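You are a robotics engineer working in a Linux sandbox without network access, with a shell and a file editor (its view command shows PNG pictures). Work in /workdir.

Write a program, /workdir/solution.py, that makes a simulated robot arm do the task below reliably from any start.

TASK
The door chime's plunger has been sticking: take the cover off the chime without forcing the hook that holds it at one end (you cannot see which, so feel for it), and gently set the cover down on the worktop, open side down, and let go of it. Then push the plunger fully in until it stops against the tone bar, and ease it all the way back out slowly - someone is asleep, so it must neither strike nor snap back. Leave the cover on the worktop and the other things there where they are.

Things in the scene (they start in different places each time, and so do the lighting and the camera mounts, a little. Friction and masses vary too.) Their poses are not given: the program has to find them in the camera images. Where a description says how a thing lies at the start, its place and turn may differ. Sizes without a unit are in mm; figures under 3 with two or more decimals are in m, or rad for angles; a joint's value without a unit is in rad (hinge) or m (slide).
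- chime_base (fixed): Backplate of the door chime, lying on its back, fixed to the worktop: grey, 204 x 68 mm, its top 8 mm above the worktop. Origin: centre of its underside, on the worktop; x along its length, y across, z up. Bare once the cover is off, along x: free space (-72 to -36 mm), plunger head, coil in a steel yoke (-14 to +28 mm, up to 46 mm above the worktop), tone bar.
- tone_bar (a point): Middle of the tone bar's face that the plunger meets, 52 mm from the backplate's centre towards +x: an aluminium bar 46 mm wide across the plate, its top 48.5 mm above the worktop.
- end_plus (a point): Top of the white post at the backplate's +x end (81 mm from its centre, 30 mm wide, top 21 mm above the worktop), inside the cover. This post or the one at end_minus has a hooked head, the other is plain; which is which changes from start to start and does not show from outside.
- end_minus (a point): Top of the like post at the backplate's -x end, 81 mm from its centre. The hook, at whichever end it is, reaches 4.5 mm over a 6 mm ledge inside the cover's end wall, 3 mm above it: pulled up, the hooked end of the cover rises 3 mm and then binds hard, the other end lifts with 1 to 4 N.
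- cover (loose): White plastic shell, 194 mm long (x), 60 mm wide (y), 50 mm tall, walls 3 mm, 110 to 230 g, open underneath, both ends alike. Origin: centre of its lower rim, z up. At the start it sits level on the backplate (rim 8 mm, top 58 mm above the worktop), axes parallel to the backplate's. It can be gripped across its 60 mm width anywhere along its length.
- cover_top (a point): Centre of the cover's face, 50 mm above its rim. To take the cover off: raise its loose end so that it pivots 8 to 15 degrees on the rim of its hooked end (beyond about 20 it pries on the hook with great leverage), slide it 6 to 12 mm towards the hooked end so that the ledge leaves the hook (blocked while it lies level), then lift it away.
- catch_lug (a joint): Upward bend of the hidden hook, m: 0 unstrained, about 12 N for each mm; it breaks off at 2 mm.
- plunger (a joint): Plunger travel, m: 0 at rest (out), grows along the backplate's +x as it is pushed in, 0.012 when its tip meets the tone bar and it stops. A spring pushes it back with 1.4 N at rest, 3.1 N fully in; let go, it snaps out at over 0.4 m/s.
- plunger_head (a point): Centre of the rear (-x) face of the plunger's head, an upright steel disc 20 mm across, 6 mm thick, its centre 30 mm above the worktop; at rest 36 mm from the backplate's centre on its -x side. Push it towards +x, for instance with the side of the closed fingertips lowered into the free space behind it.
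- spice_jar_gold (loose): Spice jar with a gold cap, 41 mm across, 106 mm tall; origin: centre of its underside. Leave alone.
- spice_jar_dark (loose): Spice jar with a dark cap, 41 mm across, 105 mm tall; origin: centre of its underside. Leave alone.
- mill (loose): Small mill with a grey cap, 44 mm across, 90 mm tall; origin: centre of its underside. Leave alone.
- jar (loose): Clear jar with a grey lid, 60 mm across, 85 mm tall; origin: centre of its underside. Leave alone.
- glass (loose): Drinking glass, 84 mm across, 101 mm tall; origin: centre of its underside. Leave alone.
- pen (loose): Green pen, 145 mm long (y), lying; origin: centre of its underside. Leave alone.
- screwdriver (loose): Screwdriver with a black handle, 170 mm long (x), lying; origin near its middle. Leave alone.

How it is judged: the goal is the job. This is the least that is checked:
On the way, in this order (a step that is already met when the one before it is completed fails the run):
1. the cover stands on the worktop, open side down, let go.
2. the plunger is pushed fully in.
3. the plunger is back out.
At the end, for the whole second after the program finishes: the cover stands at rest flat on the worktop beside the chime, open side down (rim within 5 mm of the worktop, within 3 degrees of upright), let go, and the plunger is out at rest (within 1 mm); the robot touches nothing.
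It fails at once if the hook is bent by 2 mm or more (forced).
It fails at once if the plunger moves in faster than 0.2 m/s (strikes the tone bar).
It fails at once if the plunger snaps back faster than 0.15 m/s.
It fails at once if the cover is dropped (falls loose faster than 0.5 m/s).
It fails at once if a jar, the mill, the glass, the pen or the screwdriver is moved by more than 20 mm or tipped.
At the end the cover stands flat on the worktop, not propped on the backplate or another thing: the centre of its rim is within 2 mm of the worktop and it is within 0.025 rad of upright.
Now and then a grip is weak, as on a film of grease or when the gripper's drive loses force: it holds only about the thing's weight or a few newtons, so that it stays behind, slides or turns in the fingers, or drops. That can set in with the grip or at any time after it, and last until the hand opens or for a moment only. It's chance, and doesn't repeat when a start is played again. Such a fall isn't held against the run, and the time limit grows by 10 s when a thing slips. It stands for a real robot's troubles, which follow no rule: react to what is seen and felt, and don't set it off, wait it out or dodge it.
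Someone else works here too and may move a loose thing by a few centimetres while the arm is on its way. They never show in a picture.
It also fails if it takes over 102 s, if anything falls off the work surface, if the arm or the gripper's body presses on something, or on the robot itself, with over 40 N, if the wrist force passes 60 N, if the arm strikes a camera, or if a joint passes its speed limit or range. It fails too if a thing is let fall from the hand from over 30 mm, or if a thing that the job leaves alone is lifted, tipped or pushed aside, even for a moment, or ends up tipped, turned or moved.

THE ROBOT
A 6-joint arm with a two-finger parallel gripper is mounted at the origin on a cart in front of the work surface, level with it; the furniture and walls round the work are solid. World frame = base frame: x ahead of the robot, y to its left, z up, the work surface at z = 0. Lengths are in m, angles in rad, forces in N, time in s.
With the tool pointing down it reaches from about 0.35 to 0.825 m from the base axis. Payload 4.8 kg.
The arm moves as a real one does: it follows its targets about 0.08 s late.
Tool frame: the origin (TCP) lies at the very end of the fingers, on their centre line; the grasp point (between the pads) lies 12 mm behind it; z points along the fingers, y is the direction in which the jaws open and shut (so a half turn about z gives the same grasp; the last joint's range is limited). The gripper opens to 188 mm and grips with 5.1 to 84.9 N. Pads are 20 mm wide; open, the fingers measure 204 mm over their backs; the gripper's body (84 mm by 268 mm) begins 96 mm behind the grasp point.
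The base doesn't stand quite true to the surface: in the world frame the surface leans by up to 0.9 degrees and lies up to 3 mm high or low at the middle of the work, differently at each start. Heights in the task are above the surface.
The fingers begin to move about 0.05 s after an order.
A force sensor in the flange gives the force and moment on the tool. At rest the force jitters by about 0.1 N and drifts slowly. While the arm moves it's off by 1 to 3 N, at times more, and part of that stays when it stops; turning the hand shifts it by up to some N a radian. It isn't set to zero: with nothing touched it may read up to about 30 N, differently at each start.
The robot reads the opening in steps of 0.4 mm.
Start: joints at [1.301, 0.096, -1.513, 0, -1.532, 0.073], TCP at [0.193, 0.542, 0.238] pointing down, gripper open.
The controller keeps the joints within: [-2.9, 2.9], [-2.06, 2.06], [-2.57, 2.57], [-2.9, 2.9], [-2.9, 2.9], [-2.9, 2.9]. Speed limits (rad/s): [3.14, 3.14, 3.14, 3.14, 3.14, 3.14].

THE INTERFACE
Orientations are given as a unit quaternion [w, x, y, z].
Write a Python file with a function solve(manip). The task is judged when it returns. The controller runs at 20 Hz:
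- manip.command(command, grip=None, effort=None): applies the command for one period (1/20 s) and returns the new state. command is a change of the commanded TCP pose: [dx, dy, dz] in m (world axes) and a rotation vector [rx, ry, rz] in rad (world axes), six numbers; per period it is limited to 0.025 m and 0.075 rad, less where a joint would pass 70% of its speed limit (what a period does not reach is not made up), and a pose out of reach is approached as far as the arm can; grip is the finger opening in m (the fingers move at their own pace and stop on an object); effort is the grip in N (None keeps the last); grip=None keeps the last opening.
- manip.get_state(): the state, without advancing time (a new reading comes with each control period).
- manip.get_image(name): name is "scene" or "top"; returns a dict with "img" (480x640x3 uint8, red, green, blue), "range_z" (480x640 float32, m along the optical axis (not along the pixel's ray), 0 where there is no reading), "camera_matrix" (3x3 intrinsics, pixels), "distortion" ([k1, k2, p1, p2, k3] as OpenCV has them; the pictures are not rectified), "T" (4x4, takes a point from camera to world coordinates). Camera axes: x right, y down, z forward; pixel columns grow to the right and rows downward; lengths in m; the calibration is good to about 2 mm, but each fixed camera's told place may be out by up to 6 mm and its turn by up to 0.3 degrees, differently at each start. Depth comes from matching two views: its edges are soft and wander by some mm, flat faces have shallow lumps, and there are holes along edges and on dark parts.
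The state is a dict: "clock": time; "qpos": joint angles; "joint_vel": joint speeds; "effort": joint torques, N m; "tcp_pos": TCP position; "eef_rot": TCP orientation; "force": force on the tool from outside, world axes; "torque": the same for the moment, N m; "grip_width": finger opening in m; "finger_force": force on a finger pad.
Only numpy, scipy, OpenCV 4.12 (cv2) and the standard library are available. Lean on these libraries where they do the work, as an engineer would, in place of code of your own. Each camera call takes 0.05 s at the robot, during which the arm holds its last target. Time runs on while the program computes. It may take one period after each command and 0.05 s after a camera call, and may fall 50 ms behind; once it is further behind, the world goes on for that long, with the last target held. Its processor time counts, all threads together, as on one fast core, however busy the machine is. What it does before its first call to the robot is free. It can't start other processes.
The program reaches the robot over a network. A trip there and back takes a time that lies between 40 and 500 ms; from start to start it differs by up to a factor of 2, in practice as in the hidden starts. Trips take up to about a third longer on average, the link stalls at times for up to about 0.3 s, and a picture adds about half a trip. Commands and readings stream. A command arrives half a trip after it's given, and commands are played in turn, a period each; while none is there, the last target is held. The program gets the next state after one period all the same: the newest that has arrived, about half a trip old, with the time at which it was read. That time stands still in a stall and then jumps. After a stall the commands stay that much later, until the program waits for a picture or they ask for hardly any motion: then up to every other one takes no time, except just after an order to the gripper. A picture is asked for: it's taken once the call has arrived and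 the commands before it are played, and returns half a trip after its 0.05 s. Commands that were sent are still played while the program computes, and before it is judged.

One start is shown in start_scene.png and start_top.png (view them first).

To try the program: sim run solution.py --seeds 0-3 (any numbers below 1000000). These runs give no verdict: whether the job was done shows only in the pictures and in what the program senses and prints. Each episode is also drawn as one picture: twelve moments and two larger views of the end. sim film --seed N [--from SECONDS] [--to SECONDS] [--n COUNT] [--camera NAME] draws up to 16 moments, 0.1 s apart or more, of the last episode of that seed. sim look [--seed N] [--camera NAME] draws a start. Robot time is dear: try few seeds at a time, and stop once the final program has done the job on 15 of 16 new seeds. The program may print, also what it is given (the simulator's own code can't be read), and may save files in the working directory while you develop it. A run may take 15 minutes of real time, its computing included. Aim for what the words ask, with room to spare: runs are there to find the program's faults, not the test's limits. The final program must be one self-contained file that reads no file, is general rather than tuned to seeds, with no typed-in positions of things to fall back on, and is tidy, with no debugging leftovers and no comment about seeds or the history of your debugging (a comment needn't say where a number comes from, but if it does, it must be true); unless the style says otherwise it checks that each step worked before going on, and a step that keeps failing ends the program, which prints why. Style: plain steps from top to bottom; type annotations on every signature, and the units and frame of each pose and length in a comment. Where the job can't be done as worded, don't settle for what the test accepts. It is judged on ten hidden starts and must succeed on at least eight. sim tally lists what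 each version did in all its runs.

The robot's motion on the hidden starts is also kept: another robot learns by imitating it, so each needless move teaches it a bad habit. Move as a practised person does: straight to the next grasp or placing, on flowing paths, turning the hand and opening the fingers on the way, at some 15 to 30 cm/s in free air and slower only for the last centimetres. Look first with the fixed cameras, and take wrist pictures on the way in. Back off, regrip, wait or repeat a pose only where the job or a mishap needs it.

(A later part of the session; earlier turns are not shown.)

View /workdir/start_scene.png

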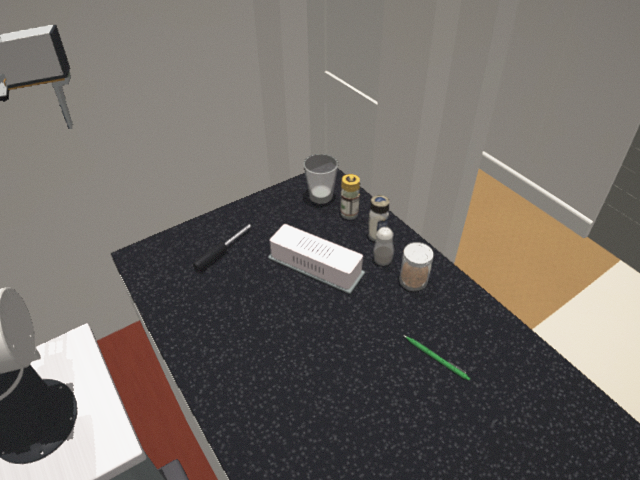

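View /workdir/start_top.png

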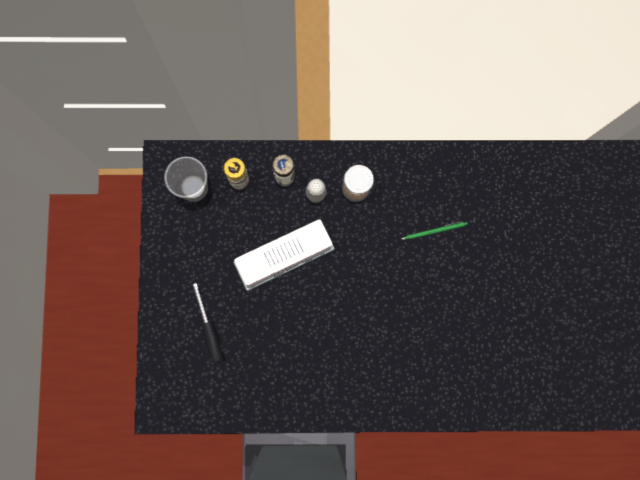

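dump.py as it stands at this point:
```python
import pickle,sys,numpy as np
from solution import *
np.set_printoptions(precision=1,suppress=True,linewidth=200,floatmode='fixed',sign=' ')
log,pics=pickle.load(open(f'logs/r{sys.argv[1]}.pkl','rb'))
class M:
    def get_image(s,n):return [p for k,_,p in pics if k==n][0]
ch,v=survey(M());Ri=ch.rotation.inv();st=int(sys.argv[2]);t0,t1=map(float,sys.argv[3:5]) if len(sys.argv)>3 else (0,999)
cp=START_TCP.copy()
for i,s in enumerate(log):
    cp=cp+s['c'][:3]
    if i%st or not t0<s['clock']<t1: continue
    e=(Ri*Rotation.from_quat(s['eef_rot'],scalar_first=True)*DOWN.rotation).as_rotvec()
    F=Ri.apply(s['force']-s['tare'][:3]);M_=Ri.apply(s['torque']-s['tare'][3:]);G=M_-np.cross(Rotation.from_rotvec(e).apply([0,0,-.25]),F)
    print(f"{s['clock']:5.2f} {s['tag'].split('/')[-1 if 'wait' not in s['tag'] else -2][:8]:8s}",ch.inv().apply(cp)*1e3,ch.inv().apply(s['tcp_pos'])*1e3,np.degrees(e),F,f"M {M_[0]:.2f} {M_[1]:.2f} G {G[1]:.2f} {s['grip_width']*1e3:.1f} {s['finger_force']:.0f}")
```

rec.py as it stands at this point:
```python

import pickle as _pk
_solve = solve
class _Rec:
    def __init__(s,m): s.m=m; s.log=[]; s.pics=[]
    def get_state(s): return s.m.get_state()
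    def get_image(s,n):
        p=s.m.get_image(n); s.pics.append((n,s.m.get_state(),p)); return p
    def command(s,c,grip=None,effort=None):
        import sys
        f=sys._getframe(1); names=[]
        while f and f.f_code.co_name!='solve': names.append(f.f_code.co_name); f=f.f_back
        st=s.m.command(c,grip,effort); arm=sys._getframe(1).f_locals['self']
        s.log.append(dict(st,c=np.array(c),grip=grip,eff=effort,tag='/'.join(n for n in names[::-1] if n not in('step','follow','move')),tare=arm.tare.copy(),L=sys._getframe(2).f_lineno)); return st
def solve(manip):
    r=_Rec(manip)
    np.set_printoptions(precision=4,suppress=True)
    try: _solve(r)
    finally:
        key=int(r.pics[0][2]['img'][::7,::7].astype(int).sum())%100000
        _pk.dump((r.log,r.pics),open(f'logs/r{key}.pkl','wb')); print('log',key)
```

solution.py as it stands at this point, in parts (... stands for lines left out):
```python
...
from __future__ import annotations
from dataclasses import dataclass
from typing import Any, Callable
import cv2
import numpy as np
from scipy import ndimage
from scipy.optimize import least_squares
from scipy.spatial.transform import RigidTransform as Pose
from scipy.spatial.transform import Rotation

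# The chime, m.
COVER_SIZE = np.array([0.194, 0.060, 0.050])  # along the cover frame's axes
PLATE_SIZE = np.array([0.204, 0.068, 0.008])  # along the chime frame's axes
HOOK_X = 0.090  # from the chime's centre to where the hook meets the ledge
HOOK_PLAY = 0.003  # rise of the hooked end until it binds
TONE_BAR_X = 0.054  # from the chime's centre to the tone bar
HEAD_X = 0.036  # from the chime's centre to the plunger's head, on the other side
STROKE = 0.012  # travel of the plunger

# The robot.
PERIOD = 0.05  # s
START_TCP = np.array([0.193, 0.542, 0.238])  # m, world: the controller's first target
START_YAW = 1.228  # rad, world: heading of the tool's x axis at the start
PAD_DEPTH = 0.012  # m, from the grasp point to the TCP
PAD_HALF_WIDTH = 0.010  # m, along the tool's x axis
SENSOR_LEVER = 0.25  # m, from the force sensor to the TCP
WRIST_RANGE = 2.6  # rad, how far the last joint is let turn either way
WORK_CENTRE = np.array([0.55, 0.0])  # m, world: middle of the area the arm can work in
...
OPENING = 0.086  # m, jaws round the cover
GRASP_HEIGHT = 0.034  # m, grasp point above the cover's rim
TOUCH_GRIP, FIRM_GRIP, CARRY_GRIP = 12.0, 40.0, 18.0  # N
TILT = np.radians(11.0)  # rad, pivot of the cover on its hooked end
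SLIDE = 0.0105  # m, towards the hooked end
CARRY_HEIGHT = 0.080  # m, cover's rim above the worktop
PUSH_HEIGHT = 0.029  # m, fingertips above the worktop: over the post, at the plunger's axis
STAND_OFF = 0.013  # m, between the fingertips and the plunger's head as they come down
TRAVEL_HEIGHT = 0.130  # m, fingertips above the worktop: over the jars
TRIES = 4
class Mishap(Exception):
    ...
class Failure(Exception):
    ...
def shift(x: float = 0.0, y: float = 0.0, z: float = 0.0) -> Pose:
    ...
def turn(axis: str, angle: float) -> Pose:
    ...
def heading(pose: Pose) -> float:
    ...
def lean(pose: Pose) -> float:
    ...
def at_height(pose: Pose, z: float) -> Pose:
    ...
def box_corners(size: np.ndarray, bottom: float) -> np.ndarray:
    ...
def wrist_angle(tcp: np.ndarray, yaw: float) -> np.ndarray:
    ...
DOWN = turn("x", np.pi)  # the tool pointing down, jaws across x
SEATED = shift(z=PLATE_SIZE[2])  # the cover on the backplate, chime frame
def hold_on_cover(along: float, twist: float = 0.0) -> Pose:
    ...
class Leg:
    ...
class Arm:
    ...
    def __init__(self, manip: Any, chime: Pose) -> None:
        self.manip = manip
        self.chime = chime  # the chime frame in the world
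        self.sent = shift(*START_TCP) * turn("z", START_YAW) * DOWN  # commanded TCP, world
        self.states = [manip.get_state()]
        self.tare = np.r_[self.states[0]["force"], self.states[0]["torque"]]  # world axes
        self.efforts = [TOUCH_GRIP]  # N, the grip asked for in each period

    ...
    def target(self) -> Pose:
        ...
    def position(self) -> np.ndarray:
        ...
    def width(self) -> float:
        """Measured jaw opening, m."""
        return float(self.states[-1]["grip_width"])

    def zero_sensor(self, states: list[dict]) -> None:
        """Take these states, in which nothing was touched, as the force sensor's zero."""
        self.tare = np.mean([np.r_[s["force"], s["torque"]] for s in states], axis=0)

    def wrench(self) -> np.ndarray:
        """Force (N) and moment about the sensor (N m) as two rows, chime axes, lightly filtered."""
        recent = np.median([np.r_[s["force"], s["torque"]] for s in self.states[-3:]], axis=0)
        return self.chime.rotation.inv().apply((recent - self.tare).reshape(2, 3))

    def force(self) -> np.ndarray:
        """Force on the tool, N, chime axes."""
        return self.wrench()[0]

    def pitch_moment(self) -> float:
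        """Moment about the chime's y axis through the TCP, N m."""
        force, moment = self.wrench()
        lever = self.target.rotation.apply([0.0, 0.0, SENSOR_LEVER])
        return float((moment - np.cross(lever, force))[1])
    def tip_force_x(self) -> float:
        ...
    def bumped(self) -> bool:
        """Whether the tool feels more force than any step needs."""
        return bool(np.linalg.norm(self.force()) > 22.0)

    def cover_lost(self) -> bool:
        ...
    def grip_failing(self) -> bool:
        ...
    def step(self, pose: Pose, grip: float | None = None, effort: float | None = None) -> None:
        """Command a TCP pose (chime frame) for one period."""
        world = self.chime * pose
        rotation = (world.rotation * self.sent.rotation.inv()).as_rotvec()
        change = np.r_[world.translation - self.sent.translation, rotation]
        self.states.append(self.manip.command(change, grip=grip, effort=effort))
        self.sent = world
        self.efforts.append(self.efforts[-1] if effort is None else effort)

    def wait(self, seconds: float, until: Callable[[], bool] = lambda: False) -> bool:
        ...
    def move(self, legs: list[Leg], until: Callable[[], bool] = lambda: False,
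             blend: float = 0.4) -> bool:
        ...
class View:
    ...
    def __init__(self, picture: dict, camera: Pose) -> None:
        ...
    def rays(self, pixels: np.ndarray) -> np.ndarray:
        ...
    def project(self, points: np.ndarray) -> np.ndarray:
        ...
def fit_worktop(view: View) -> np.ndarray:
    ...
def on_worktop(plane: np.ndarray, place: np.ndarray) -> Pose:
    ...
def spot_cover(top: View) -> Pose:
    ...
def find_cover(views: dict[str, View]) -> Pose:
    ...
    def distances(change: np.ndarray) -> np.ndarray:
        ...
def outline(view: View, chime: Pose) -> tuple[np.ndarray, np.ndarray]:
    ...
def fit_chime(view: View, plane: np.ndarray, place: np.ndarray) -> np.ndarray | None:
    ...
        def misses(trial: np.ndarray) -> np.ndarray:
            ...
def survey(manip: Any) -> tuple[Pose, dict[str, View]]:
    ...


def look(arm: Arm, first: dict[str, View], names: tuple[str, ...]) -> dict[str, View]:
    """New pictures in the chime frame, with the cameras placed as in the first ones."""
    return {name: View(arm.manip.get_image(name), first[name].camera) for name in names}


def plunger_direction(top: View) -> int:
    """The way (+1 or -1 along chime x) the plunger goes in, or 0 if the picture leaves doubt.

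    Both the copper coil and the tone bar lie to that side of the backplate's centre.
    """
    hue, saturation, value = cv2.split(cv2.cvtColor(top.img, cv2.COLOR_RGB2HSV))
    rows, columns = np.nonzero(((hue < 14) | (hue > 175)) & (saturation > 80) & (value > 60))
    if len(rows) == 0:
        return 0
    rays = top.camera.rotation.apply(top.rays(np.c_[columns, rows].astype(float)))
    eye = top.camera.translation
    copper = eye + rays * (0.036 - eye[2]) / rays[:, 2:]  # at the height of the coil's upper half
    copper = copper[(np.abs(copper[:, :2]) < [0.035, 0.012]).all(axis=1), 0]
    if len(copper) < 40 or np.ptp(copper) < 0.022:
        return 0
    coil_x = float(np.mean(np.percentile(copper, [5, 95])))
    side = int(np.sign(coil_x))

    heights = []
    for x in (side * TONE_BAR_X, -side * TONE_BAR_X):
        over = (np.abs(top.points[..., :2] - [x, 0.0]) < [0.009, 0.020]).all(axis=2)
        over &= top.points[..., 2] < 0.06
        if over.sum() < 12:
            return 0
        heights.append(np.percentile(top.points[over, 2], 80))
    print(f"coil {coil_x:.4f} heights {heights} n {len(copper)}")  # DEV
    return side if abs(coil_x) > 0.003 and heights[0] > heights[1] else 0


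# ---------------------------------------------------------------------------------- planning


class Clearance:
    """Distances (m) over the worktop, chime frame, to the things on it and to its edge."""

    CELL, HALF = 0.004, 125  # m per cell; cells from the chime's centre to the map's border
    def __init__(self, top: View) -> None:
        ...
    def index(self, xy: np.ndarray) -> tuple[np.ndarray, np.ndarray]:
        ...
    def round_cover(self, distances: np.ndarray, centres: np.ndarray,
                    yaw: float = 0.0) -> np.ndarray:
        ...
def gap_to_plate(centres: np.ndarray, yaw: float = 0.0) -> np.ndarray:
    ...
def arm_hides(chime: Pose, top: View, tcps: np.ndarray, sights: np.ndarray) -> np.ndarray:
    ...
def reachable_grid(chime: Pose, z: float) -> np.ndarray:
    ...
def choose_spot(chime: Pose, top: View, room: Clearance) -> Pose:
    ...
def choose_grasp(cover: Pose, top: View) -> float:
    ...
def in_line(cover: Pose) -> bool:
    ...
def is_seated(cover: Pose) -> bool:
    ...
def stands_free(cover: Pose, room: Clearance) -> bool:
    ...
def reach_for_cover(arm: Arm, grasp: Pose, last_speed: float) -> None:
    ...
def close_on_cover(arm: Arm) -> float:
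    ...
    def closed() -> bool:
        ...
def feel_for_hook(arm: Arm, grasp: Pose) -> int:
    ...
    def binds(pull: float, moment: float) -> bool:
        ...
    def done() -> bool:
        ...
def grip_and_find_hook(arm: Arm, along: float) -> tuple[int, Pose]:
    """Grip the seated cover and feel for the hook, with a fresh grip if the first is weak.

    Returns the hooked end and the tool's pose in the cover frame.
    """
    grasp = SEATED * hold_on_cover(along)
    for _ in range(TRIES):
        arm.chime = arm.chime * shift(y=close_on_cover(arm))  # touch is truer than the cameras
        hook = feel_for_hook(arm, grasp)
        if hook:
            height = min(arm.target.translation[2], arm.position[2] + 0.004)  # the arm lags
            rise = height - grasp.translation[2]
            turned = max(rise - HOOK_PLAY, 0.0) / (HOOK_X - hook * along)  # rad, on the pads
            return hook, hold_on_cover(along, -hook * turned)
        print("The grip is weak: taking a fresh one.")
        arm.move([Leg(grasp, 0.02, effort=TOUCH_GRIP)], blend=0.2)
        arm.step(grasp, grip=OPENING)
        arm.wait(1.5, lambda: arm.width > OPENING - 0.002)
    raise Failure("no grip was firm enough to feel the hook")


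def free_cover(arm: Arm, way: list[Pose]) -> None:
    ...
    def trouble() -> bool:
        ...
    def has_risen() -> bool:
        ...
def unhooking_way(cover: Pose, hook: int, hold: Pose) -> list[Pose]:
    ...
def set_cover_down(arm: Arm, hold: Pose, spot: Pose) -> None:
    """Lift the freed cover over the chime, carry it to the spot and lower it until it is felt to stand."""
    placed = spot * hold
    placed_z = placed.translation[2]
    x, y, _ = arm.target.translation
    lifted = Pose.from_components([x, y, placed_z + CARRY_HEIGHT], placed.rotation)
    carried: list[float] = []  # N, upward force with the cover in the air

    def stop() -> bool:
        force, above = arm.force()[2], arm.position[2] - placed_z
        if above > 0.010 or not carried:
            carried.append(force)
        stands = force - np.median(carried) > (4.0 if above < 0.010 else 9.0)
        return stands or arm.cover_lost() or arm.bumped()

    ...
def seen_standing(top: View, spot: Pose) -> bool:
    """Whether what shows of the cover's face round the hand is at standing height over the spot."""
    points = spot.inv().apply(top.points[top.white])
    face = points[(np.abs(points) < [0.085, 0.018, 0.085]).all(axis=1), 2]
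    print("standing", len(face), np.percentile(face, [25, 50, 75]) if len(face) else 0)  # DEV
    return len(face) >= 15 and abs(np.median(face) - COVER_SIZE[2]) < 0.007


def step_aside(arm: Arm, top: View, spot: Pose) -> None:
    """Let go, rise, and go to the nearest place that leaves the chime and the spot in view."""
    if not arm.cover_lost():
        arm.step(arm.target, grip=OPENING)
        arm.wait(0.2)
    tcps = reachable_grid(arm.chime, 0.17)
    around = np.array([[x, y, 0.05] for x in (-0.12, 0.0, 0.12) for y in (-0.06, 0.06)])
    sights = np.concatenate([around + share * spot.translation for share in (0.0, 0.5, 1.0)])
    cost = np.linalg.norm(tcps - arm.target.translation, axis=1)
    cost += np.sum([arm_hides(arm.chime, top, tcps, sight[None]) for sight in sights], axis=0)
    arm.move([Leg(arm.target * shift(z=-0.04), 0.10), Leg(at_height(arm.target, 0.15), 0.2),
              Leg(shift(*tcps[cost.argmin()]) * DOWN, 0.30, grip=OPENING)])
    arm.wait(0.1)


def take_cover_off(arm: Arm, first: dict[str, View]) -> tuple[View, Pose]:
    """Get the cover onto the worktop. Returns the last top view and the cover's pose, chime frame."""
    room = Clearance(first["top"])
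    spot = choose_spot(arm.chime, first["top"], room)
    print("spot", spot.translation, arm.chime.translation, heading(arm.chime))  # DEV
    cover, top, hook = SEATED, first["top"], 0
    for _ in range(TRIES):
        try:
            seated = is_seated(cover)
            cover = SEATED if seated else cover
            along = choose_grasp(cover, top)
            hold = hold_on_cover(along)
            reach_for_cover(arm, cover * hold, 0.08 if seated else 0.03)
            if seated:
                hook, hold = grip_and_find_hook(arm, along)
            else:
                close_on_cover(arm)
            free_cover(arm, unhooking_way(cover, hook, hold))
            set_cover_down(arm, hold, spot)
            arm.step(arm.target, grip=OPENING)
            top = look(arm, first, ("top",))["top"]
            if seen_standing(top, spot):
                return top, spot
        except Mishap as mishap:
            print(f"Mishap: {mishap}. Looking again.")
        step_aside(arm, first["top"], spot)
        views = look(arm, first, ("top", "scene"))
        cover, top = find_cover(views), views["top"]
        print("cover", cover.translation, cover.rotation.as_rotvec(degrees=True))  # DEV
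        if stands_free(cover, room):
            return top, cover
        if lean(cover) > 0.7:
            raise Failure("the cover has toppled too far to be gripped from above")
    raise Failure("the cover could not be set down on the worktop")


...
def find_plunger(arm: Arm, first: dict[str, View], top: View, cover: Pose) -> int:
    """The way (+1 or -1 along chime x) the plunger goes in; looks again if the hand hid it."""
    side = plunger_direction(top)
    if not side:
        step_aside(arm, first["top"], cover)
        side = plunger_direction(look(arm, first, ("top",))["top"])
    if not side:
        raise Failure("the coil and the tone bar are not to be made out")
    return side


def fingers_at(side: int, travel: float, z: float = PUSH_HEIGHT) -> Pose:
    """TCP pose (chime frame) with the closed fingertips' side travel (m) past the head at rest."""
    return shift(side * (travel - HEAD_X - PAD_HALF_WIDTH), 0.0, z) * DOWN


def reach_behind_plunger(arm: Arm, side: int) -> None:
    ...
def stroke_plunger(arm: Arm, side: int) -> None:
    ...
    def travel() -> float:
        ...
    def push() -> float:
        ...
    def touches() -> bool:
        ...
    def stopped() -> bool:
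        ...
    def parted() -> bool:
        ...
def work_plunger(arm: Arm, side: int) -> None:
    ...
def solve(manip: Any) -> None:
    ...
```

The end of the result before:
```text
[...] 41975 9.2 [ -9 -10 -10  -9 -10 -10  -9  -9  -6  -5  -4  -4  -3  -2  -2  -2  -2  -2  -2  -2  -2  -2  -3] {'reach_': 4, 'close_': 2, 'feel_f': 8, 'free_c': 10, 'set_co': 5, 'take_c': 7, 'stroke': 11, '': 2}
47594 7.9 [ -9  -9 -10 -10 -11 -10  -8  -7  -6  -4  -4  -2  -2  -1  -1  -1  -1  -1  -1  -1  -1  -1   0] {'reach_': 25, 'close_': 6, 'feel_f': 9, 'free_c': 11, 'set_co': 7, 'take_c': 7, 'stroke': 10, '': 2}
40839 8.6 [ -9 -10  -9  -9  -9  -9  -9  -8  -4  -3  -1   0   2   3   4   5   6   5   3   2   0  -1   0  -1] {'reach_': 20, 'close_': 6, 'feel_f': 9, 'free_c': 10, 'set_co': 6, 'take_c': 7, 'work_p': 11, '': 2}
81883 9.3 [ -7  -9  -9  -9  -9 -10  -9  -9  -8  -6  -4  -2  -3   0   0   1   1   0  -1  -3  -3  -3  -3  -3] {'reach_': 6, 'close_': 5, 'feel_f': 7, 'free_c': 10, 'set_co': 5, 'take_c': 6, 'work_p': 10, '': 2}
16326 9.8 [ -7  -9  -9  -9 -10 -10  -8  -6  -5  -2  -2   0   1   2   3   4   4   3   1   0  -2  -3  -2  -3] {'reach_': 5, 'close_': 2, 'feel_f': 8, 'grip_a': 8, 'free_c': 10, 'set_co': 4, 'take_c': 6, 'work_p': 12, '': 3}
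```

```bash
cd /workdir; python3 dump.py 47594 1 1 5 | cut -c1-150 | awk '{print}' | head -75; python3 dump.py 40839 1 2.4 3.6
```

```text
 1.04 reach_fo [ 568.3   90.9  237.6] [ 571.5   91.7  235.2] [  0.0  -0.1 -42.5] [-0.1  0.1  0.0] M 0.01 0.00 G -0.02 188.3 0
 1.09 reach_fo [ 565.7   90.4  237.1] [ 571.5   91.7  235.3] [  0.0  -0.1 -42.5] [ 0.0  0.0  0.2] M 0.00 -0.00 G 0.00 188.3 0
 1.13 reach_fo [ 561.7   89.8  236.3] [ 571.5   91.7  235.2] [  0.0  -0.1 -42.5] [ 0.0  0.1  0.2] M -0.00 0.00 G 0.00 188.3 0
 1.18 reach_fo [ 556.4   89.0  235.3] [ 571.5   91.7  235.2] [  0.0  -0.1 -42.5] [-0.1 -0.2  0.1] M 0.01 -0.00 G -0.02 188.3 0
 1.25 reach_fo [ 549.8   87.9  234.1] [ 571.5   91.7  235.2] [  0.0  -0.1 -42.5] [-0.2  0.0 -0.0] M 0.00 -0.01 G -0.07 188.3 0
 1.31 reach_fo [ 541.9   86.6  232.6] [ 571.5   91.7  235.2] [  0.0  -0.1 -42.5] [ 0.1 -0.2 -0.1] M 0.01 -0.00 G 0.02 187.2 0
 1.35 reach_fo [ 532.6   85.2  230.8] [ 571.5   91.7  235.3] [  0.0  -0.1 -42.3] [ 0.7 -1.1 -0.9] M -0.04 -0.08 G 0.10 181.4 0
 1.40 reach_fo [ 522.0   83.5  228.8] [ 570.4   92.0  236.1] [  0.0  -0.2 -42.0] [ 0.7  0.1  0.2] M -0.02 -0.07 G 0.11 171.5 0
 1.45 reach_fo [ 510.1   81.6  226.5] [ 567.3   92.4  236.4] [  0.0  -0.2 -41.7] [ 0.5  0.8  0.3] M 0.01 0.00 G 0.14 160.1 0
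 1.50 reach_fo [ 496.9   79.4  224.0] [ 563.2   91.8  236.4] [ -0.0   0.0 -41.5] [-0.1  0.3  0.6] M 0.01 0.02 G 0.00 148.2 0
 1.55 reach_fo [ 482.3   77.1  221.3] [ 560.1   90.7  235.5] [ -0.1  -0.2 -41.2] [ 2.3  1.6  0.3] M 0.17 -0.16 G 0.41 136.0 0
 1.57 reach_fo [ 467.8   74.8  218.5] [ 557.5   89.6  235.1] [ -0.1  -0.3 -41.0] [ 3.7 -2.2  0.2] M -0.09 -0.23 G 0.68 130.3 0
 1.62 reach_fo [ 453.2   72.5  215.8] [ 549.8   88.3  233.9] [ -0.1  -0.2 -40.6] [ 0.9 -0.5 -0.4] M 0.02 0.01 G 0.23 118.0 0
 1.69 reach_fo [ 438.6   70.1  213.0] [ 538.3   86.2  232.0] [ -0.1  -0.2 -39.8] [ 2.2  0.7  0.6] M 0.03 -0.08 G 0.46 102.0 0
 1.75 reach_fo [ 424.1   67.8  210.3] [ 526.3   84.2  229.8] [ -0.2  -0.2 -38.9] [ 1.2 -1.0 -0.6] M 0.02 -0.07 G 0.22 90.9 0
 1.80 reach_fo [ 409.5   65.5  207.5] [ 514.6   82.2  227.7] [ -0.2  -0.3 -38.0] [ 1.7 -1.1  1.0] M 0.02 -0.08 G 0.35 87.9 0
 1.85 reach_fo [ 395.0   63.1  204.7] [ 501.6   80.0  225.4] [ -0.2  -0.3 -37.1] [ 1.5  0.2 -0.3] M 0.02 -0.07 G 0.29 86.7 0
 1.88 reach_fo [ 380.4   60.8  202.0] [ 494.6   78.8  224.1] [ -0.2  -0.3 -36.6] [ 2.1 -1.3  0.4] M 0.00 -0.04 G 0.47 86.3 0
 1.93 reach_fo [ 365.8   58.5  199.2] [ 480.1   76.4  221.5] [ -0.2  -0.2 -35.5] [ 0.5 -1.7 -1.0] M -0.01 0.01 G 0.14 86.0 0
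 2.00 reach_fo [ 351.3   56.2  196.5] [ 458.2   72.8  217.5] [ -0.2  -0.2 -33.8] [ 0.4 -0.8 -0.4] M 0.01 0.01 G 0.10 86.0 0
 2.05 reach_fo [ 336.7   53.8  193.7] [ 443.6   70.3  214.8] [ -0.2  -0.2 -32.7] [-0.3 -0.4 -2.2] M 0.01 0.01 G -0.06 86.0 0
 2.11 reach_fo [ 322.2   51.5  191.0] [ 426.5   67.5  211.7] [ -0.2  -0.2 -31.4] [ 0.6 -1.5 -1.5] M -0.00 0.02 G 0.16 86.0 0
 2.15 reach_fo [ 307.6   49.2  188.2] [ 414.3   65.5  209.4] [ -0.2  -0.2 -30.5] [-2.0 -1.2 -0.4] M 0.01 0.01 G -0.48 86.0 0
 2.17 reach_fo [ 293.0   46.8  185.5] [ 407.0   64.3  208.1] [ -0.2  -0.2 -30.0] [-2.3 -1.2  0.7] M -0.00 0.02 G -0.57 86.0 0
 2.20 reach_fo [ 278.5   44.5  182.7] [ 399.7   63.1  206.7] [ -0.2  -0.2 -29.4] [-1.3 -1.4  0.5] M 0.01 0.02 G -0.32 86.0 0
 2.20 reach_fo [ 263.9   42.2  179.9] [ 399.7   63.1  206.7] [ -0.2  -0.2 -29.4] [-1.3 -1.4  0.5] M 0.01 0.02 G -0.32 86.0 0
 2.20 reach_fo [ 249.4   39.9  177.2] [ 399.7   63.1  206.7] [ -0.2  -0.2 -29.4] [-1.3 -1.4  0.5] M 0.01 0.02 G -0.32 86.0 0
 2.20 reach_fo [ 234.8   37.5  174.4] [ 399.7   63.1  206.7] [ -0.2  -0.2 -29.4] [-1.3 -1.4  0.5] M 0.01 0.02 G -0.32 86.0 0
 2.44 reach_fo [ 220.2   35.2  171.7] [ 329.3   51.7  193.7] [ -0.2  -0.2 -24.5] [-1.6 -3.2 -1.5] M -0.03 0.09 G -0.32 86.0 0
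 2.49 reach_fo [ 205.7   32.9  168.9] [ 314.9   50.7  192.9] [ -0.2   0.8 -24.8] [-24.5  -2.0   3.3] M -0.04 2.31 G -3.83 86.0 0
 2.54 reach_fo [ 191.1   30.6  166.2] [ 318.9   51.4  192.5] [  0.0   0.1 -24.7] [ 4.5  1.0 -0.4] M 0.34 -0.66 G 0.47 86.0 0
 2.59 reach_fo [ 176.6   28.2  163.4] [ 320.8   51.6  192.3] [ -0.1   0.1 -24.1] [-1.0 -1.3  0.6] M 0.05 -0.06 G -0.31 86.0 0
 2.62 reach_fo [ 162.0   25.9  160.7] [ 321.7   51.0  191.7] [ -0.1  -0.4 -23.6] [10.3  4.7 -0.6] M 0.62 -1.21 G 1.36 86.0 0
 2.71 reach_fo [ 147.4   23.6  157.9] [ 300.8   46.6  187.9] [ -0.3  -0.3 -22.2] [-1.5 -2.0 -0.3] M 0.01 0.04 G -0.32 86.0 0
 2.74 reach_fo [ 132.9   21.2  155.1] [ 291.5   45.5  186.0] [ -0.2  -0.3 -21.5] [-0.4  1.2 -2.3] M 0.01 0.01 G -0.09 86.0 0
 2.79 reach_fo [ 118.3   18.9  152.4] [ 276.9   43.2  183.2] [ -0.2  -0.2 -20.4] [-3.4 -2.2 -0.3] M -0.02 0.06 G -0.79 86.0 0
 2.84 reach_fo [ 103.8   16.6  149.6] [ 262.3   40.7  180.5] [ -0.2  -0.2 -19.3] [-3.9 -2.3 -0.9] M -0.01 0.01 G -0.98 86.0 0
 2.89 reach_fo [  89.2   14.3  146.9] [ 247.7   38.3  177.7] [ -0.2  -0.2 -18.1] [-1.7 -2.3 -0.1] M -0.00 0.03 G -0.39 86.0 0
 2.92 reach_fo [  74.6   11.9  144.1] [ 237.9   36.7  175.9] [ -0.2  -0.2 -17.4] [-1.5 -2.2 -1.3] M -0.00 0.03 G -0.35 86.0 0
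 3.01 reach_fo [  61.2    9.8  141.0] [ 213.6   32.7  171.6] [ -0.3  -0.2 -15.5] [-2.6 -1.3 -0.3] M -0.00 0.03 G -0.61 86.0 0
 3.05 reach_fo [  49.2    7.9  137.3] [ 201.5   30.6  170.2] [ -0.4  -0.3 -14.5] [-3.0  0.8 -0.4] M -0.01 0.03 G -0.73 86.0 0
 3.10 reach_fo [  38.4    6.1  133.2] [ 186.9   28.1  168.5] [ -0.4  -0.3 -13.4] [-4.2 -1.6  1.8] M 0.01 0.04 G -1.01 86.0 0
 3.15 reach_fo [  29.0    4.6  128.6] [ 172.4   25.7  166.0] [ -0.5  -0.3 -12.3] [-1.0 -3.1 -0.2] M 0.00 0.03 G -0.20 86.0 0
 3.19 reach_fo [  20.9    3.3  123.5] [ 160.3   23.7  163.8] [ -0.5  -0.3 -11.4] [-0.6 -3.3 -0.9] M -0.00 0.03 G -0.13 86.0 0
 3.23 reach_fo [  14.1    2.2  117.9] [ 150.5   22.2  161.8] [ -0.5  -0.3 -10.7] [-2.5 -3.6  0.1] M -0.04 0.03 G -0.60 86.0 0
 3.31 reach_fo [   8.6    1.4  111.9] [ 126.2   19.9  155.3] [-0.3 -0.2 -8.8] [-2.4 -3.2  0.0] M -0.03 0.04 G -0.56 86.0 0
 3.34 reach_fo [   4.5    0.7  105.4] [ 116.5   19.3  152.6] [-0.1 -0.2 -8.1] [-3.4 -4.8 -0.8] M 0.00 0.04 G -0.81 86.0 0
 3.39 reach_fo [  1.7   0.3  98.7] [ 102.1   18.1  149.4] [ 0.0 -0.2 -7.0] [-3.3 -4.3  0.1] M -0.01 0.02 G -0.81 86.0 0
 3.46 reach_fo [  0.2   0.0  91.9] [  82.6   15.8  145.7] [ 0.2 -0.1 -5.6] [-1.7 -3.1  0.4] M 0.01 0.08 G -0.35 86.0 0
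 3.48 reach_fo [-0.0 -0.0 84.9] [  75.5   14.6  144.2] [ 0.2 -0.1 -5.1] [-1.8 -3.4  0.1] M -0.02 0.07 G -0.38 86.0 0
 3.51 reach_fo [-0.0 -0.0 78.3] [  68.5   13.5  142.7] [ 0.1 -0.1 -4.7] [-2.7 -3.6 -0.5] M -0.03 0.07 G -0.61 86.0 0
 3.56 reach_fo [-0.0 -0.0 72.0] [  54.9   11.3  139.3] [ 0.1 -0.1 -3.9] [-1.8 -4.5  0.0] M -0.04 0.07 G -0.37 86.0 0
 3.64 reach_fo [-0.0 -0.0 66.1] [  33.7    8.2  132.6] [-0.0  0.0 -2.8] [-6.8 -3.7  1.2] M 0.02 0.43 G -1.27 86.0 0
 3.69 reach_fo [-0.0 -0.0 60.6] [  25.3    6.3  127.9] [-0.1 -0.0 -2.1] [-3.3 -5.3  0.3] M -0.05 0.04 G -0.78 86.0 0
 3.75 reach_fo [-0.0 -0.0 55.4] [  15.9    4.6  121.8] [-0.1 -0.0 -1.4] [-5.8 -4.5  0.9] M -0.01 0.21 G -1.25 86.0 0
 3.79 reach_fo [-0.0 -0.0 50.6] [  10.9    3.4  117.1] [-0.2 -0.0 -1.0] [-3.4 -5.3  0.6] M -0.01 0.06 G -0.79 86.0 0
 3.84 reach_fo [-0.0 -0.0 46.5] [   5.5    1.9  111.9] [-0.2 -0.0 -0.6] [-5.3 -5.3 -0.3] M 0.01 0.13 G -1.19 86.0 0
 3.90 reach_fo [-0.0 -0.0 43.1] [  1.0  -0.6 106.0] [-0.4  0.0 -0.3] [-4.6 -5.6  1.1] M -0.03 0.11 G -1.04 86.0 0
 3.95 reach_fo [-0.0 -0.0 40.2] [-1.3 -2.2 99.3] [-0.6  0.1 -0.2] [-4.6 -6.9  0.6] M -0.10 0.13 G -1.02 86.0 0
 4.00 reach_fo [-0.0 -0.0 37.6] [-1.8 -1.9 91.8] [-0.4  0.0 -0.1] [-3.3 -4.0  0.3] M -0.01 0.08 G -0.75 86.0 0
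 4.05 reach_fo [-0.0 -0.0 35.5] [-1.6 -1.5 84.4] [-0.3  0.0 -0.1] [-1.3 -4.9  0.5] M -0.02 0.02 G -0.31 86.0 0
 4.09 reach_fo [-0.0 -0.0 33.6] [-1.5 -1.1 78.5] [-0.3 -0.0 -0.1] [-2.3 -4.4 -0.3] M -0.01 0.07 G -0.49 86.0 0
 4.14 reach_fo [-0.0 -0.0 32.2] [-1.4 -0.8 71.9] [-0.2 -0.0 -0.1] [-2.8 -4.3 -0.1] M -0.02 0.03 G -0.66 86.0 0
 4.19 reach_fo [-0.0 -0.0 31.1] [-1.4 -0.5 65.7] [-0.1 -0.0 -0.1] [-3.3 -4.2 -0.2] M -0.01 0.05 G -0.77 86.0 0
 4.22 reach_fo [-0.0 -0.0 30.4] [-1.3 -0.4 61.9] [-0.1 -0.0 -0.1] [-2.3 -4.2  0.4] M -0.01 0.04 G -0.54 86.0 0
 4.27 reach_fo [-0.0 -0.0 30.0] [-1.4 -0.3 57.4] [-0.1 -0.0 -0.1] [-3.1 -4.7 -0.6] M -0.01 0.05 G -0.73 86.0 0
 4.34 reach_fo [-0.0 -0.0 30.0] [-1.5 -0.0 50.1] [-0.0 -0.0 -0.0] [-2.4 -5.1 -1.0] M -0.03 0.04 G -0.56 86.0 0
 4.40 close_on [-0.0 -0.0 30.0] [-1.5  0.1 45.5] [-0.0 -0.0 -0.1] [-2.6 -4.6  0.2] M -0.01 0.05 G -0.60 86.0 0
 4.45 close_on [-0.0 -0.0 30.0] [-1.6  0.1 42.3] [-0.0 -0.0 -0.1] [-3.5 -5.2  0.2] M -0.02 0.05 G -0.84 86.0 0
 4.50 close_on [-0.0 -0.0 30.0] [-1.6  0.1 39.6] [-0.0  0.0 -0.1] [-3.7 -4.6  0.0] M -0.03 0.05 G -0.88 86.0 0
 4.55 close_on [-0.0 -0.0 30.0] [-1.5  0.1 37.2] [-0.0  0.0 -0.1] [-2.5 -4.2  0.5] M -0.01 0.06 G -0.57 86.0 0
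 4.60 close_on [ 0.0 -0.0 30.0] [-1.3  0.0 35.2] [-0.0  0.0 -0.1] [-2.6 -4.2  1.1] M -0.03 0.04 G -0.62 86.0 0
 4.64 close_on [ 0.0 -0.0 30.0] [-1.2  0.0 33.8] [-0.0  0.0 -0.0] [-3.0 -4.6  0.4] M -0.01 0.05 G -0.72 86.0 0
 4.70 close_on [ 0.0 -0.0 30.0] [-1.0 -0.0 32.2] [-0.0  0.0 -0.0] [-2.3 -4.9  0.2] M -0.02 0.05 G -0.53 86.0 0
 4.75 close_on [ 0.0 -0.0 30.0] [-0.8 -0.0 31.3] [-0.0  0.0 -0.0] [-2.6 -4.9 -0.2] M -0.02 0.04 G -0.61 86.0 0
 2.44 reach_fo [  74.3  498.3  191.1] [  95.0  634.6  210.0] [-0.2  0.2 23.8] [ 1.6  0.5 -1.5] M -0.02 -0.01 G 0.40 86.0 0
 2.52 reach_fo [  72.1  483.5  189.2] [  91.8  612.4  207.3] [-0.2  0.2 22.9] [-0.2 -0.4 -0.5] M -0.02 -0.02 G -0.07 86.0 0
 2.58 reach_fo [  69.9  468.8  187.4] [  88.7  592.8  205.1] [-0.3  0.2 22.1] [ 0.7 -1.2 -1.0] M -0.10 -0.04 G 0.13 86.0 0
 2.63 reach_fo [  67.7  454.1  185.6] [  86.0  578.7  204.7] [-1.0  0.7 21.3] [ -3.5 -19.1   3.5] M -2.01 0.37 G -0.51 86.0 0
 2.69 reach_fo [  65.5  439.3  183.8] [  87.7  576.1  202.8] [-0.4  0.0 21.5] [ 6.8 -3.0  0.2] M -0.45 -0.66 G 1.03 86.0 0
 2.74 reach_fo [  63.3  424.6  182.0] [  84.8  564.6  201.1] [-0.1  0.1 21.2] [ 2.5 -0.1 -2.1] M -0.05 0.01 G 0.63 86.0 0
 2.76 reach_fo [  61.1  409.9  180.2] [  84.1  558.9  200.5] [-0.1  0.1 20.9] [ 3.6 -0.9 -1.3] M -0.08 -0.02 G 0.89 86.0 0
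 2.79 reach_fo [  58.9  395.2  178.4] [  82.8  547.9  199.2] [-0.1  0.1 20.4] [ 2.0 -1.6 -1.4] M -0.08 -0.02 G 0.46 86.0 0
 2.84 reach_fo [  56.7  380.4  176.6] [  80.6  531.9  197.4] [-0.2  0.1 19.7] [ 0.7 -1.7  0.1] M -0.09 -0.01 G 0.16 86.0 0
 2.92 reach_fo [  54.5  365.7  174.8] [  77.2  509.5  194.7] [-0.2  0.1 18.8] [ 2.5 -2.3 -0.4] M -0.06 -0.02 G 0.61 86.0 0
 2.97 reach_fo [  52.3  351.0  173.0] [  75.0  495.0  193.0] [-0.2  0.1 18.3] [ 2.3 -1.4  0.9] M -0.07 -0.03 G 0.54 86.0 0
 3.03 reach_fo [  50.1  336.2  171.2] [  72.1  475.4  190.6] [-0.2  0.0 17.6] [ 1.5 -2.6  2.1] M -0.05 -0.04 G 0.33 86.0 0
 3.08 reach_fo [  48.0  321.5  169.4] [  70.2  463.0  189.1] [-0.2  0.0 17.2] [ 2.5 -0.4  1.0] M -0.06 -0.02 G 0.60 86.0 0
 3.12 reach_fo [  45.8  306.8  167.6] [  68.4  450.6  187.6] [-0.2  0.0 16.7] [ 2.2 -1.8 -0.9] M -0.05 -0.04 G 0.52 86.0 0
 3.17 reach_fo [  43.6  292.1  165.8] [  66.1  435.8  186.3] [-0.3 -0.0 16.2] [ 0.8 -1.3 -1.6] M -0.06 -0.02 G 0.19 86.0 0
 3.23 reach_fo [  41.4  277.3  164.0] [  63.3  416.0  185.5] [-0.3 -0.2 15.5] [ 1.5 -2.9 -0.0] M -0.06 -0.01 G 0.36 86.0 0
 3.28 reach_fo [  39.2  262.6  162.2] [  61.0  401.1  184.0] [-0.4 -0.3 14.9] [ 2.0 -2.8  0.1] M -0.06 -0.04 G 0.47 86.0 0
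 3.29 reach_fo [  37.0  247.9  160.4] [  60.6  398.7  183.7] [-0.4 -0.3 14.8] [ 1.8 -2.5 -0.1] M -0.08 -0.02 G 0.43 86.0 0
 3.33 reach_fo [  34.8  233.1  158.6] [  58.2  386.4  181.7] [-0.4 -0.2 14.4] [ 1.7 -3.0 -0.5] M -0.06 -0.04 G 0.38 86.0 0
 3.38 reach_fo [  32.6  218.4  156.8] [  54.9  371.8  178.7] [-0.3 -0.1 13.9] [ 1.5 -2.2 -0.7] M -0.09 -0.05 G 0.32 86.0 0
 3.48 reach_fo [  30.4  203.7  155.0] [  48.4  342.9  173.7] [-0.2  0.2 12.8] [ 2.4 -1.1 -0.8] M -0.06 -0.00 G 0.60 86.0 0
 3.50 reach_fo [  28.2  189.0  153.2] [  47.5  338.0  173.1] [-0.2  0.2 12.6] [ 2.6 -2.3 -1.3] M -0.06 -0.01 G 0.65 86.0 0
 3.54 reach_fo [  26.0  174.2  151.4] [  45.6  325.8  171.6] [-0.2  0.2 12.1] [ 2.0 -3.2 -2.4] M -0.08 -0.02 G 0.47 86.0 0
 3.59 reach_fo [  23.8  159.5  149.5] [  43.3  311.1  169.8] [-0.2  0.2 11.6] [ 1.8 -1.6 -0.2] M -0.08 -0.04 G 0.42 86.0 0
```

```bash
cd /workdir; python3 - <<'E'
s=open('solution.py').read()
def R(a,b):
    global s
    assert s.count(a)==1,a
    s=s.replace(a,b)
R("HOOK_PLAY = 0.003  # rise of the hooked end until it binds","HOOK_PLAY = 0.0045  # rise of the hooked end until the cover turns on the pads")
R("arm.position[2] + 0.004)","arm.position[2] + 0.003)")
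R("self.states = [manip.get_state()]","self.states = [manip.get_state()]  # each reading once, oldest first")
R("""        self.states.append(self.manip.command(change, grip=grip, effort=effort))
""","""        state = self.manip.command(change, grip=grip, effort=effort)
        if state["clock"] > self.states[-1]["clock"]:
            self.states.append(state)
""")
R('''    def wrench(self) -> np.ndarray:
        """Force (N) and moment about the sensor (N m) as two rows, chime axes, lightly filtered."""
        recent = np.median([np.r_[s["force"], s["torque"]] for s in self.states[-3:]], axis=0)
        return self.chime.rotation.inv().apply((recent - self.tare).reshape(2, 3))

    def force(self) -> np.ndarray:
        """Force on the tool, N, chime axes."""
        return self.wrench()[0]
''','''    def wrench(self, readings: int = 3) -> np.ndarray:
        """Force (N) and moment about the sensor (N m), chime axes: medians of the last readings."""
        recent = [np.r_[s["force"], s["torque"]] for s in self.states[-readings:]]
        return self.chime.rotation.inv().apply((np.median(recent, axis=0) - self.tare).reshape(2, 3))

    def force(self, readings: int = 3) -> np.ndarray:
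        """Force on the tool, N, chime axes."""
        return self.wrench(readings)[0]
''')
R('''        """Whether the tool feels more force than any step needs."""
        return bool(np.linalg.norm(self.force()) > 22.0)''','''        """Whether the tool feels more force than any step needs, for longer than a jolt lasts."""
        return bool(np.linalg.norm(self.force(5)) > 22.0)''')
i=s.index("    def stop() -> bool:\n        force, above");j=s.index("def step_aside")
s=s[:i]+'''    def above() -> float:
        """m, of the hand over where it should be with the cover standing."""
        return float(arm.position[2] - placed_z)

    def stands() -> bool:
        if above() > 0.010 or not carried:
            carried.append(arm.force()[2])
            return arm.force(5)[2] > np.median(carried) + 9.0
        return arm.force()[2] > np.median(carried) + 4.0

    def stop() -> bool:
        return stands() or arm.cover_lost() or arm.bumped()

    legs = [Leg(lifted, 0.11, effort=CARRY_GRIP), Leg(shift(z=CARRY_HEIGHT) * placed, 0.22),
            Leg(shift(z=0.014) * placed, 0.14), Leg(shift(z=0.003) * placed, 0.03),
            Leg(shift(z=-0.008) * placed, 0.005)]
    if not arm.move(legs, stop):
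        arm.wait(0.6, stop)
    print("set", arm.force(), np.median(carried), arm.target.translation, arm.position, placed_z)  # DEV
    if arm.cover_lost():
        raise Mishap("the cover slipped out of the fingers")
    if stands() and abs(above()) < 0.005 and not arm.grip_failing():
        return
    if arm.target.translation[2] > placed_z + 0.006 and not stands():
        arm.move([Leg(at_height(arm.target, placed_z), 0.03, effort=TOUCH_GRIP)], stop)
    raise Mishap("the cover was not felt to stand on the worktop")


'''+s[j:]
R('''            top = look(arm, first, ("top",))["top"]
            if seen_standing(top, spot):
                return top, spot
''','''            return look(arm, first, ("top",))["top"], spot
''')
i=s.index("def plunger_direction");j=s.index("# ---------------------------------------------------------------------------------- planning")
s=s[:i]+'''def coil_side(top: View) -> int:
    """The side (+1 or -1 along chime x) of the centre on which the copper coil lies; 0 if unsure."""
    hue, saturation, value = cv2.split(cv2.cvtColor(top.img, cv2.COLOR_RGB2HSV))
    rows, columns = np.nonzero(((hue < 18) | (hue > 175)) & (saturation > 65) & (value > 60))
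    if len(rows) == 0:
        return 0
    rays = top.camera.rotation.apply(top.rays(np.c_[columns, rows].astype(float)))
    eye = top.camera.translation
    copper = eye + rays * (0.036 - eye[2]) / rays[:, 2:]  # m, at the height of the coil's upper half
    xs = copper[(np.abs(copper[:, :2]) < [0.035, 0.012]).all(axis=1), 0]
    if len(xs) < 40 or np.ptp(xs) < 0.024:
        return 0
    middle = np.mean(np.percentile(xs, [5, 95]))
    print(f"coil {middle:.4f} ptp {np.ptp(xs):.4f} n {len(xs)}")  # DEV
    return int(np.sign(middle)) if abs(middle) > 0.003 else 0


def tone_bar_side(top: View) -> int:
    """The side (+1 or -1 along chime x) on which the depth shows the tone bar; 0 if unsure."""
    heights = []
    for x in (TONE_BAR_X, -TONE_BAR_X):
        over = (np.abs(top.points[..., :2] - [x, 0.0]) < [0.009, 0.020]).all(axis=2)
        over &= top.points[..., 2] < 0.06
        if over.sum() < 12:
            return 0
        heights.append(np.percentile(top.points[over, 2], 80))
    print("bar", np.array(heights))  # DEV
    return int(np.sign(heights[0] - heights[1])) if abs(heights[0] - heights[1]) > 0.003 else 0


'''+s[j:]
i=s.index("    side = plunger_direction(top)");j=s.index("def fingers_at")
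s=s[:i]+'''    votes = coil_side(top) + tone_bar_side(top)  # both lie to that side of the centre
    if abs(votes) < 2:
        step_aside(arm, first["top"], cover)
        top = look(arm, first, ("top",))["top"]
        votes = coil_side(top) + tone_bar_side(top)
    if votes == 0:
        raise Failure("the coil and the tone bar are not to be made out")
    return int(np.sign(votes))


'''+s[j:]
open('solution.py','w').write(s)

r=open('rec.py').read()
r=r.replace("        st=s.m.command(c,grip,effort);","""        if INJ:
            tag,n0,dur=INJ
            if tag in names: s.n+=1
            if s.n==n0 and s.k is None: s.k=0; grip=0.068; print('INJECT',s.m.get_state()['clock'])
            elif s.k is not None:
                s.k+=1
                if grip is not None: s.k=99
                if s.k==dur: grip=0.0
        st=s.m.command(c,grip,effort);""").replace("s.log=[];","s.log=[]; s.n=0; s.k=None;")
open('rec.py','w').write(r)
E
cat > run.sh <<'E'
cat solution.py > dev.py; echo "INJ=${2:-None}" >> dev.py; cat rec.py >> dev.py; sim run dev.py --seeds $1
E
sh run.sh 9 "('free_cover',30,4)"; sh run.sh 10 "('set_cover_down',10,8)"; sh run.sh 11 "('set_cover_down',20,8)"
```

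```text
seed 9: ran (32.15 s, 0.21 s of it while the program computed)
  peaks (forces smoothed over 0.04 s; joint_speed as a share of its limit): {'wrist_N': 23.65, 'joint_speed': 0.37}
  printed:
    spot [-0.14  0.13  0.  ] [0.4731 0.0255 0.001 ] 2.1618373009539242
    felt [ 0.7851 -0.3066 -7.3208] 0.3637602400626419 [0.     0.     0.0377] [0.0001 0.0009 0.0349]
    INJECT 8.075
    free [-0.2255  0.5424 -1.6261] -0.2643872776238205 [0.0169 0.     0.0561] [ 0.0155 -0.0003  0.0506]
    Mishap: the grip gave way. Looking again.
    cover [ 0.0058 -0.0019  0.0146] [ 0.0054  2.0622 -0.3005]
    free [ 0.3354  0.0999 -2.1905] -0.08855035133789457 [0.0165 0.     0.0591] [0.0169 0.0011 0.0557]
    set [0.3387 0.2729 3.8133] -1.6872031423097757 [-0.14    0.13    0.0205] [-0.1408  0.1298  0.0237] 0.022000000000000002
    coil 0.0073 ptp 0.0300 n 160
    bar [0.0255 0.007 ]
    rest -0.0012956777902014983 [-0.0473  0.0002  0.0295]
    depth 0.01128368805548588 6.283710966540899
    out -0.0015944674069586218 -0.0012290022743835151 -0.0009949837323196542
    Done.
    log 26977
seed 9 drawn, picture: /workdir/pics/film_20_9.png
1 run
seed 10: ran (31.97 s, 0.23 s of it while the program computed)
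  peaks (forces smoothed over 0.04 s; joint_speed as a share of its limit): {'wrist_N': 10.41, 'joint_speed': 0.28}
  printed:
    spot [-0.12  0.11  0.  ] [0.4941 0.0157 0.0034] 1.6482661018262836
    felt [-0.6248  0.1124 -6.9851] -0.44096588354840904 [ 0.     -0.      0.0376] [-0.0005  0.0012  0.035 ]
    free [ 0.6928  0.4593 -2.1937] 0.340991754193226 [-0.0169 -0.      0.059 ] [-0.0171  0.0002  0.0553]
    INJECT 9.425
    set [0.611  0.2715 0.8066] -1.787934973520085 [-0.1097  0.0987  0.0959] [-0.0651  0.0502  0.1052] 0.022007058490340063
    Mishap: the cover slipped out of the fingers. Looking again.
    cover [-0.0186 -0.0003  0.0088] [-7.2235 -0.431  -1.1422]
    free [ 0.1712  0.3393 -1.5976] 0.002468708020036854 [-0.0187  0.0025  0.0406] [-0.0193  0.004   0.0371]
    set [0.3273 1.092  2.9479] -1.7738041662792958 [-0.12    0.11    0.0201] [-0.1206  0.1094  0.0229] 0.022000000000000002
    coil 0.0065 ptp 0.0307 n 163
    bar [0.026  0.0148]
    rest -0.004520033094226635 [-0.0505  0.0004  0.0283]
    depth 0.01214260891838951 7.151750880892073
    out -0.0020194145426913057 -0.019269377140965355 -0.000309944278688426
    Done.
    log 36036
seed 10 drawn, picture: /workdir/pics/film_21_10.png
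1 run
seed 11: ran (25.19 s, 0.22 s of it while the program computed)
  peaks (forces smoothed over 0.04 s; joint_speed as a share of its limit): {'wrist_N': 11.26, 'joint_speed': 0.23}
  printed:
    spot [0.   0.19 0.  ] [ 0.5309 -0.1227 -0.0023] 0.44326448510694655
    felt [ 1.3484 -2.3322 -5.6678] 0.43625800605562415 [-0.     0.     0.037] [-0.0006  0.0002  0.0347]
    free [ 1.151   0.046  -1.4024] 0.06622108493521905 [0.0168 0.     0.059 ] [ 0.0158 -0.0001  0.0552]
    INJECT 10.2917
    set [-0.1108  0.8662  0.077 ] -1.380529789030489 [0.0003 0.19   0.0613] [0.0016 0.1773 0.0993] 0.022004493473676397
    Mishap: the cover slipped out of the fingers. Looking again.
    cover [-0.0044  0.1059 -0.001 ] [ 0.0292 -0.8702  3.8467]
    coil 0.0064 ptp 0.0305 n 166
    bar [0.0237 0.0123]
    rest 0.005145665413487334 [-0.0409 -0.0005  0.0295]
    depth 0.012068824677040126 6.039703734206705
    out -0.0018180014471873007 0.029008769175255415 -7.435320149240532e-05
    Done.
    log 37387
seed 11 drawn, picture: /workdir/pics/film_22_11.png
1 run
```

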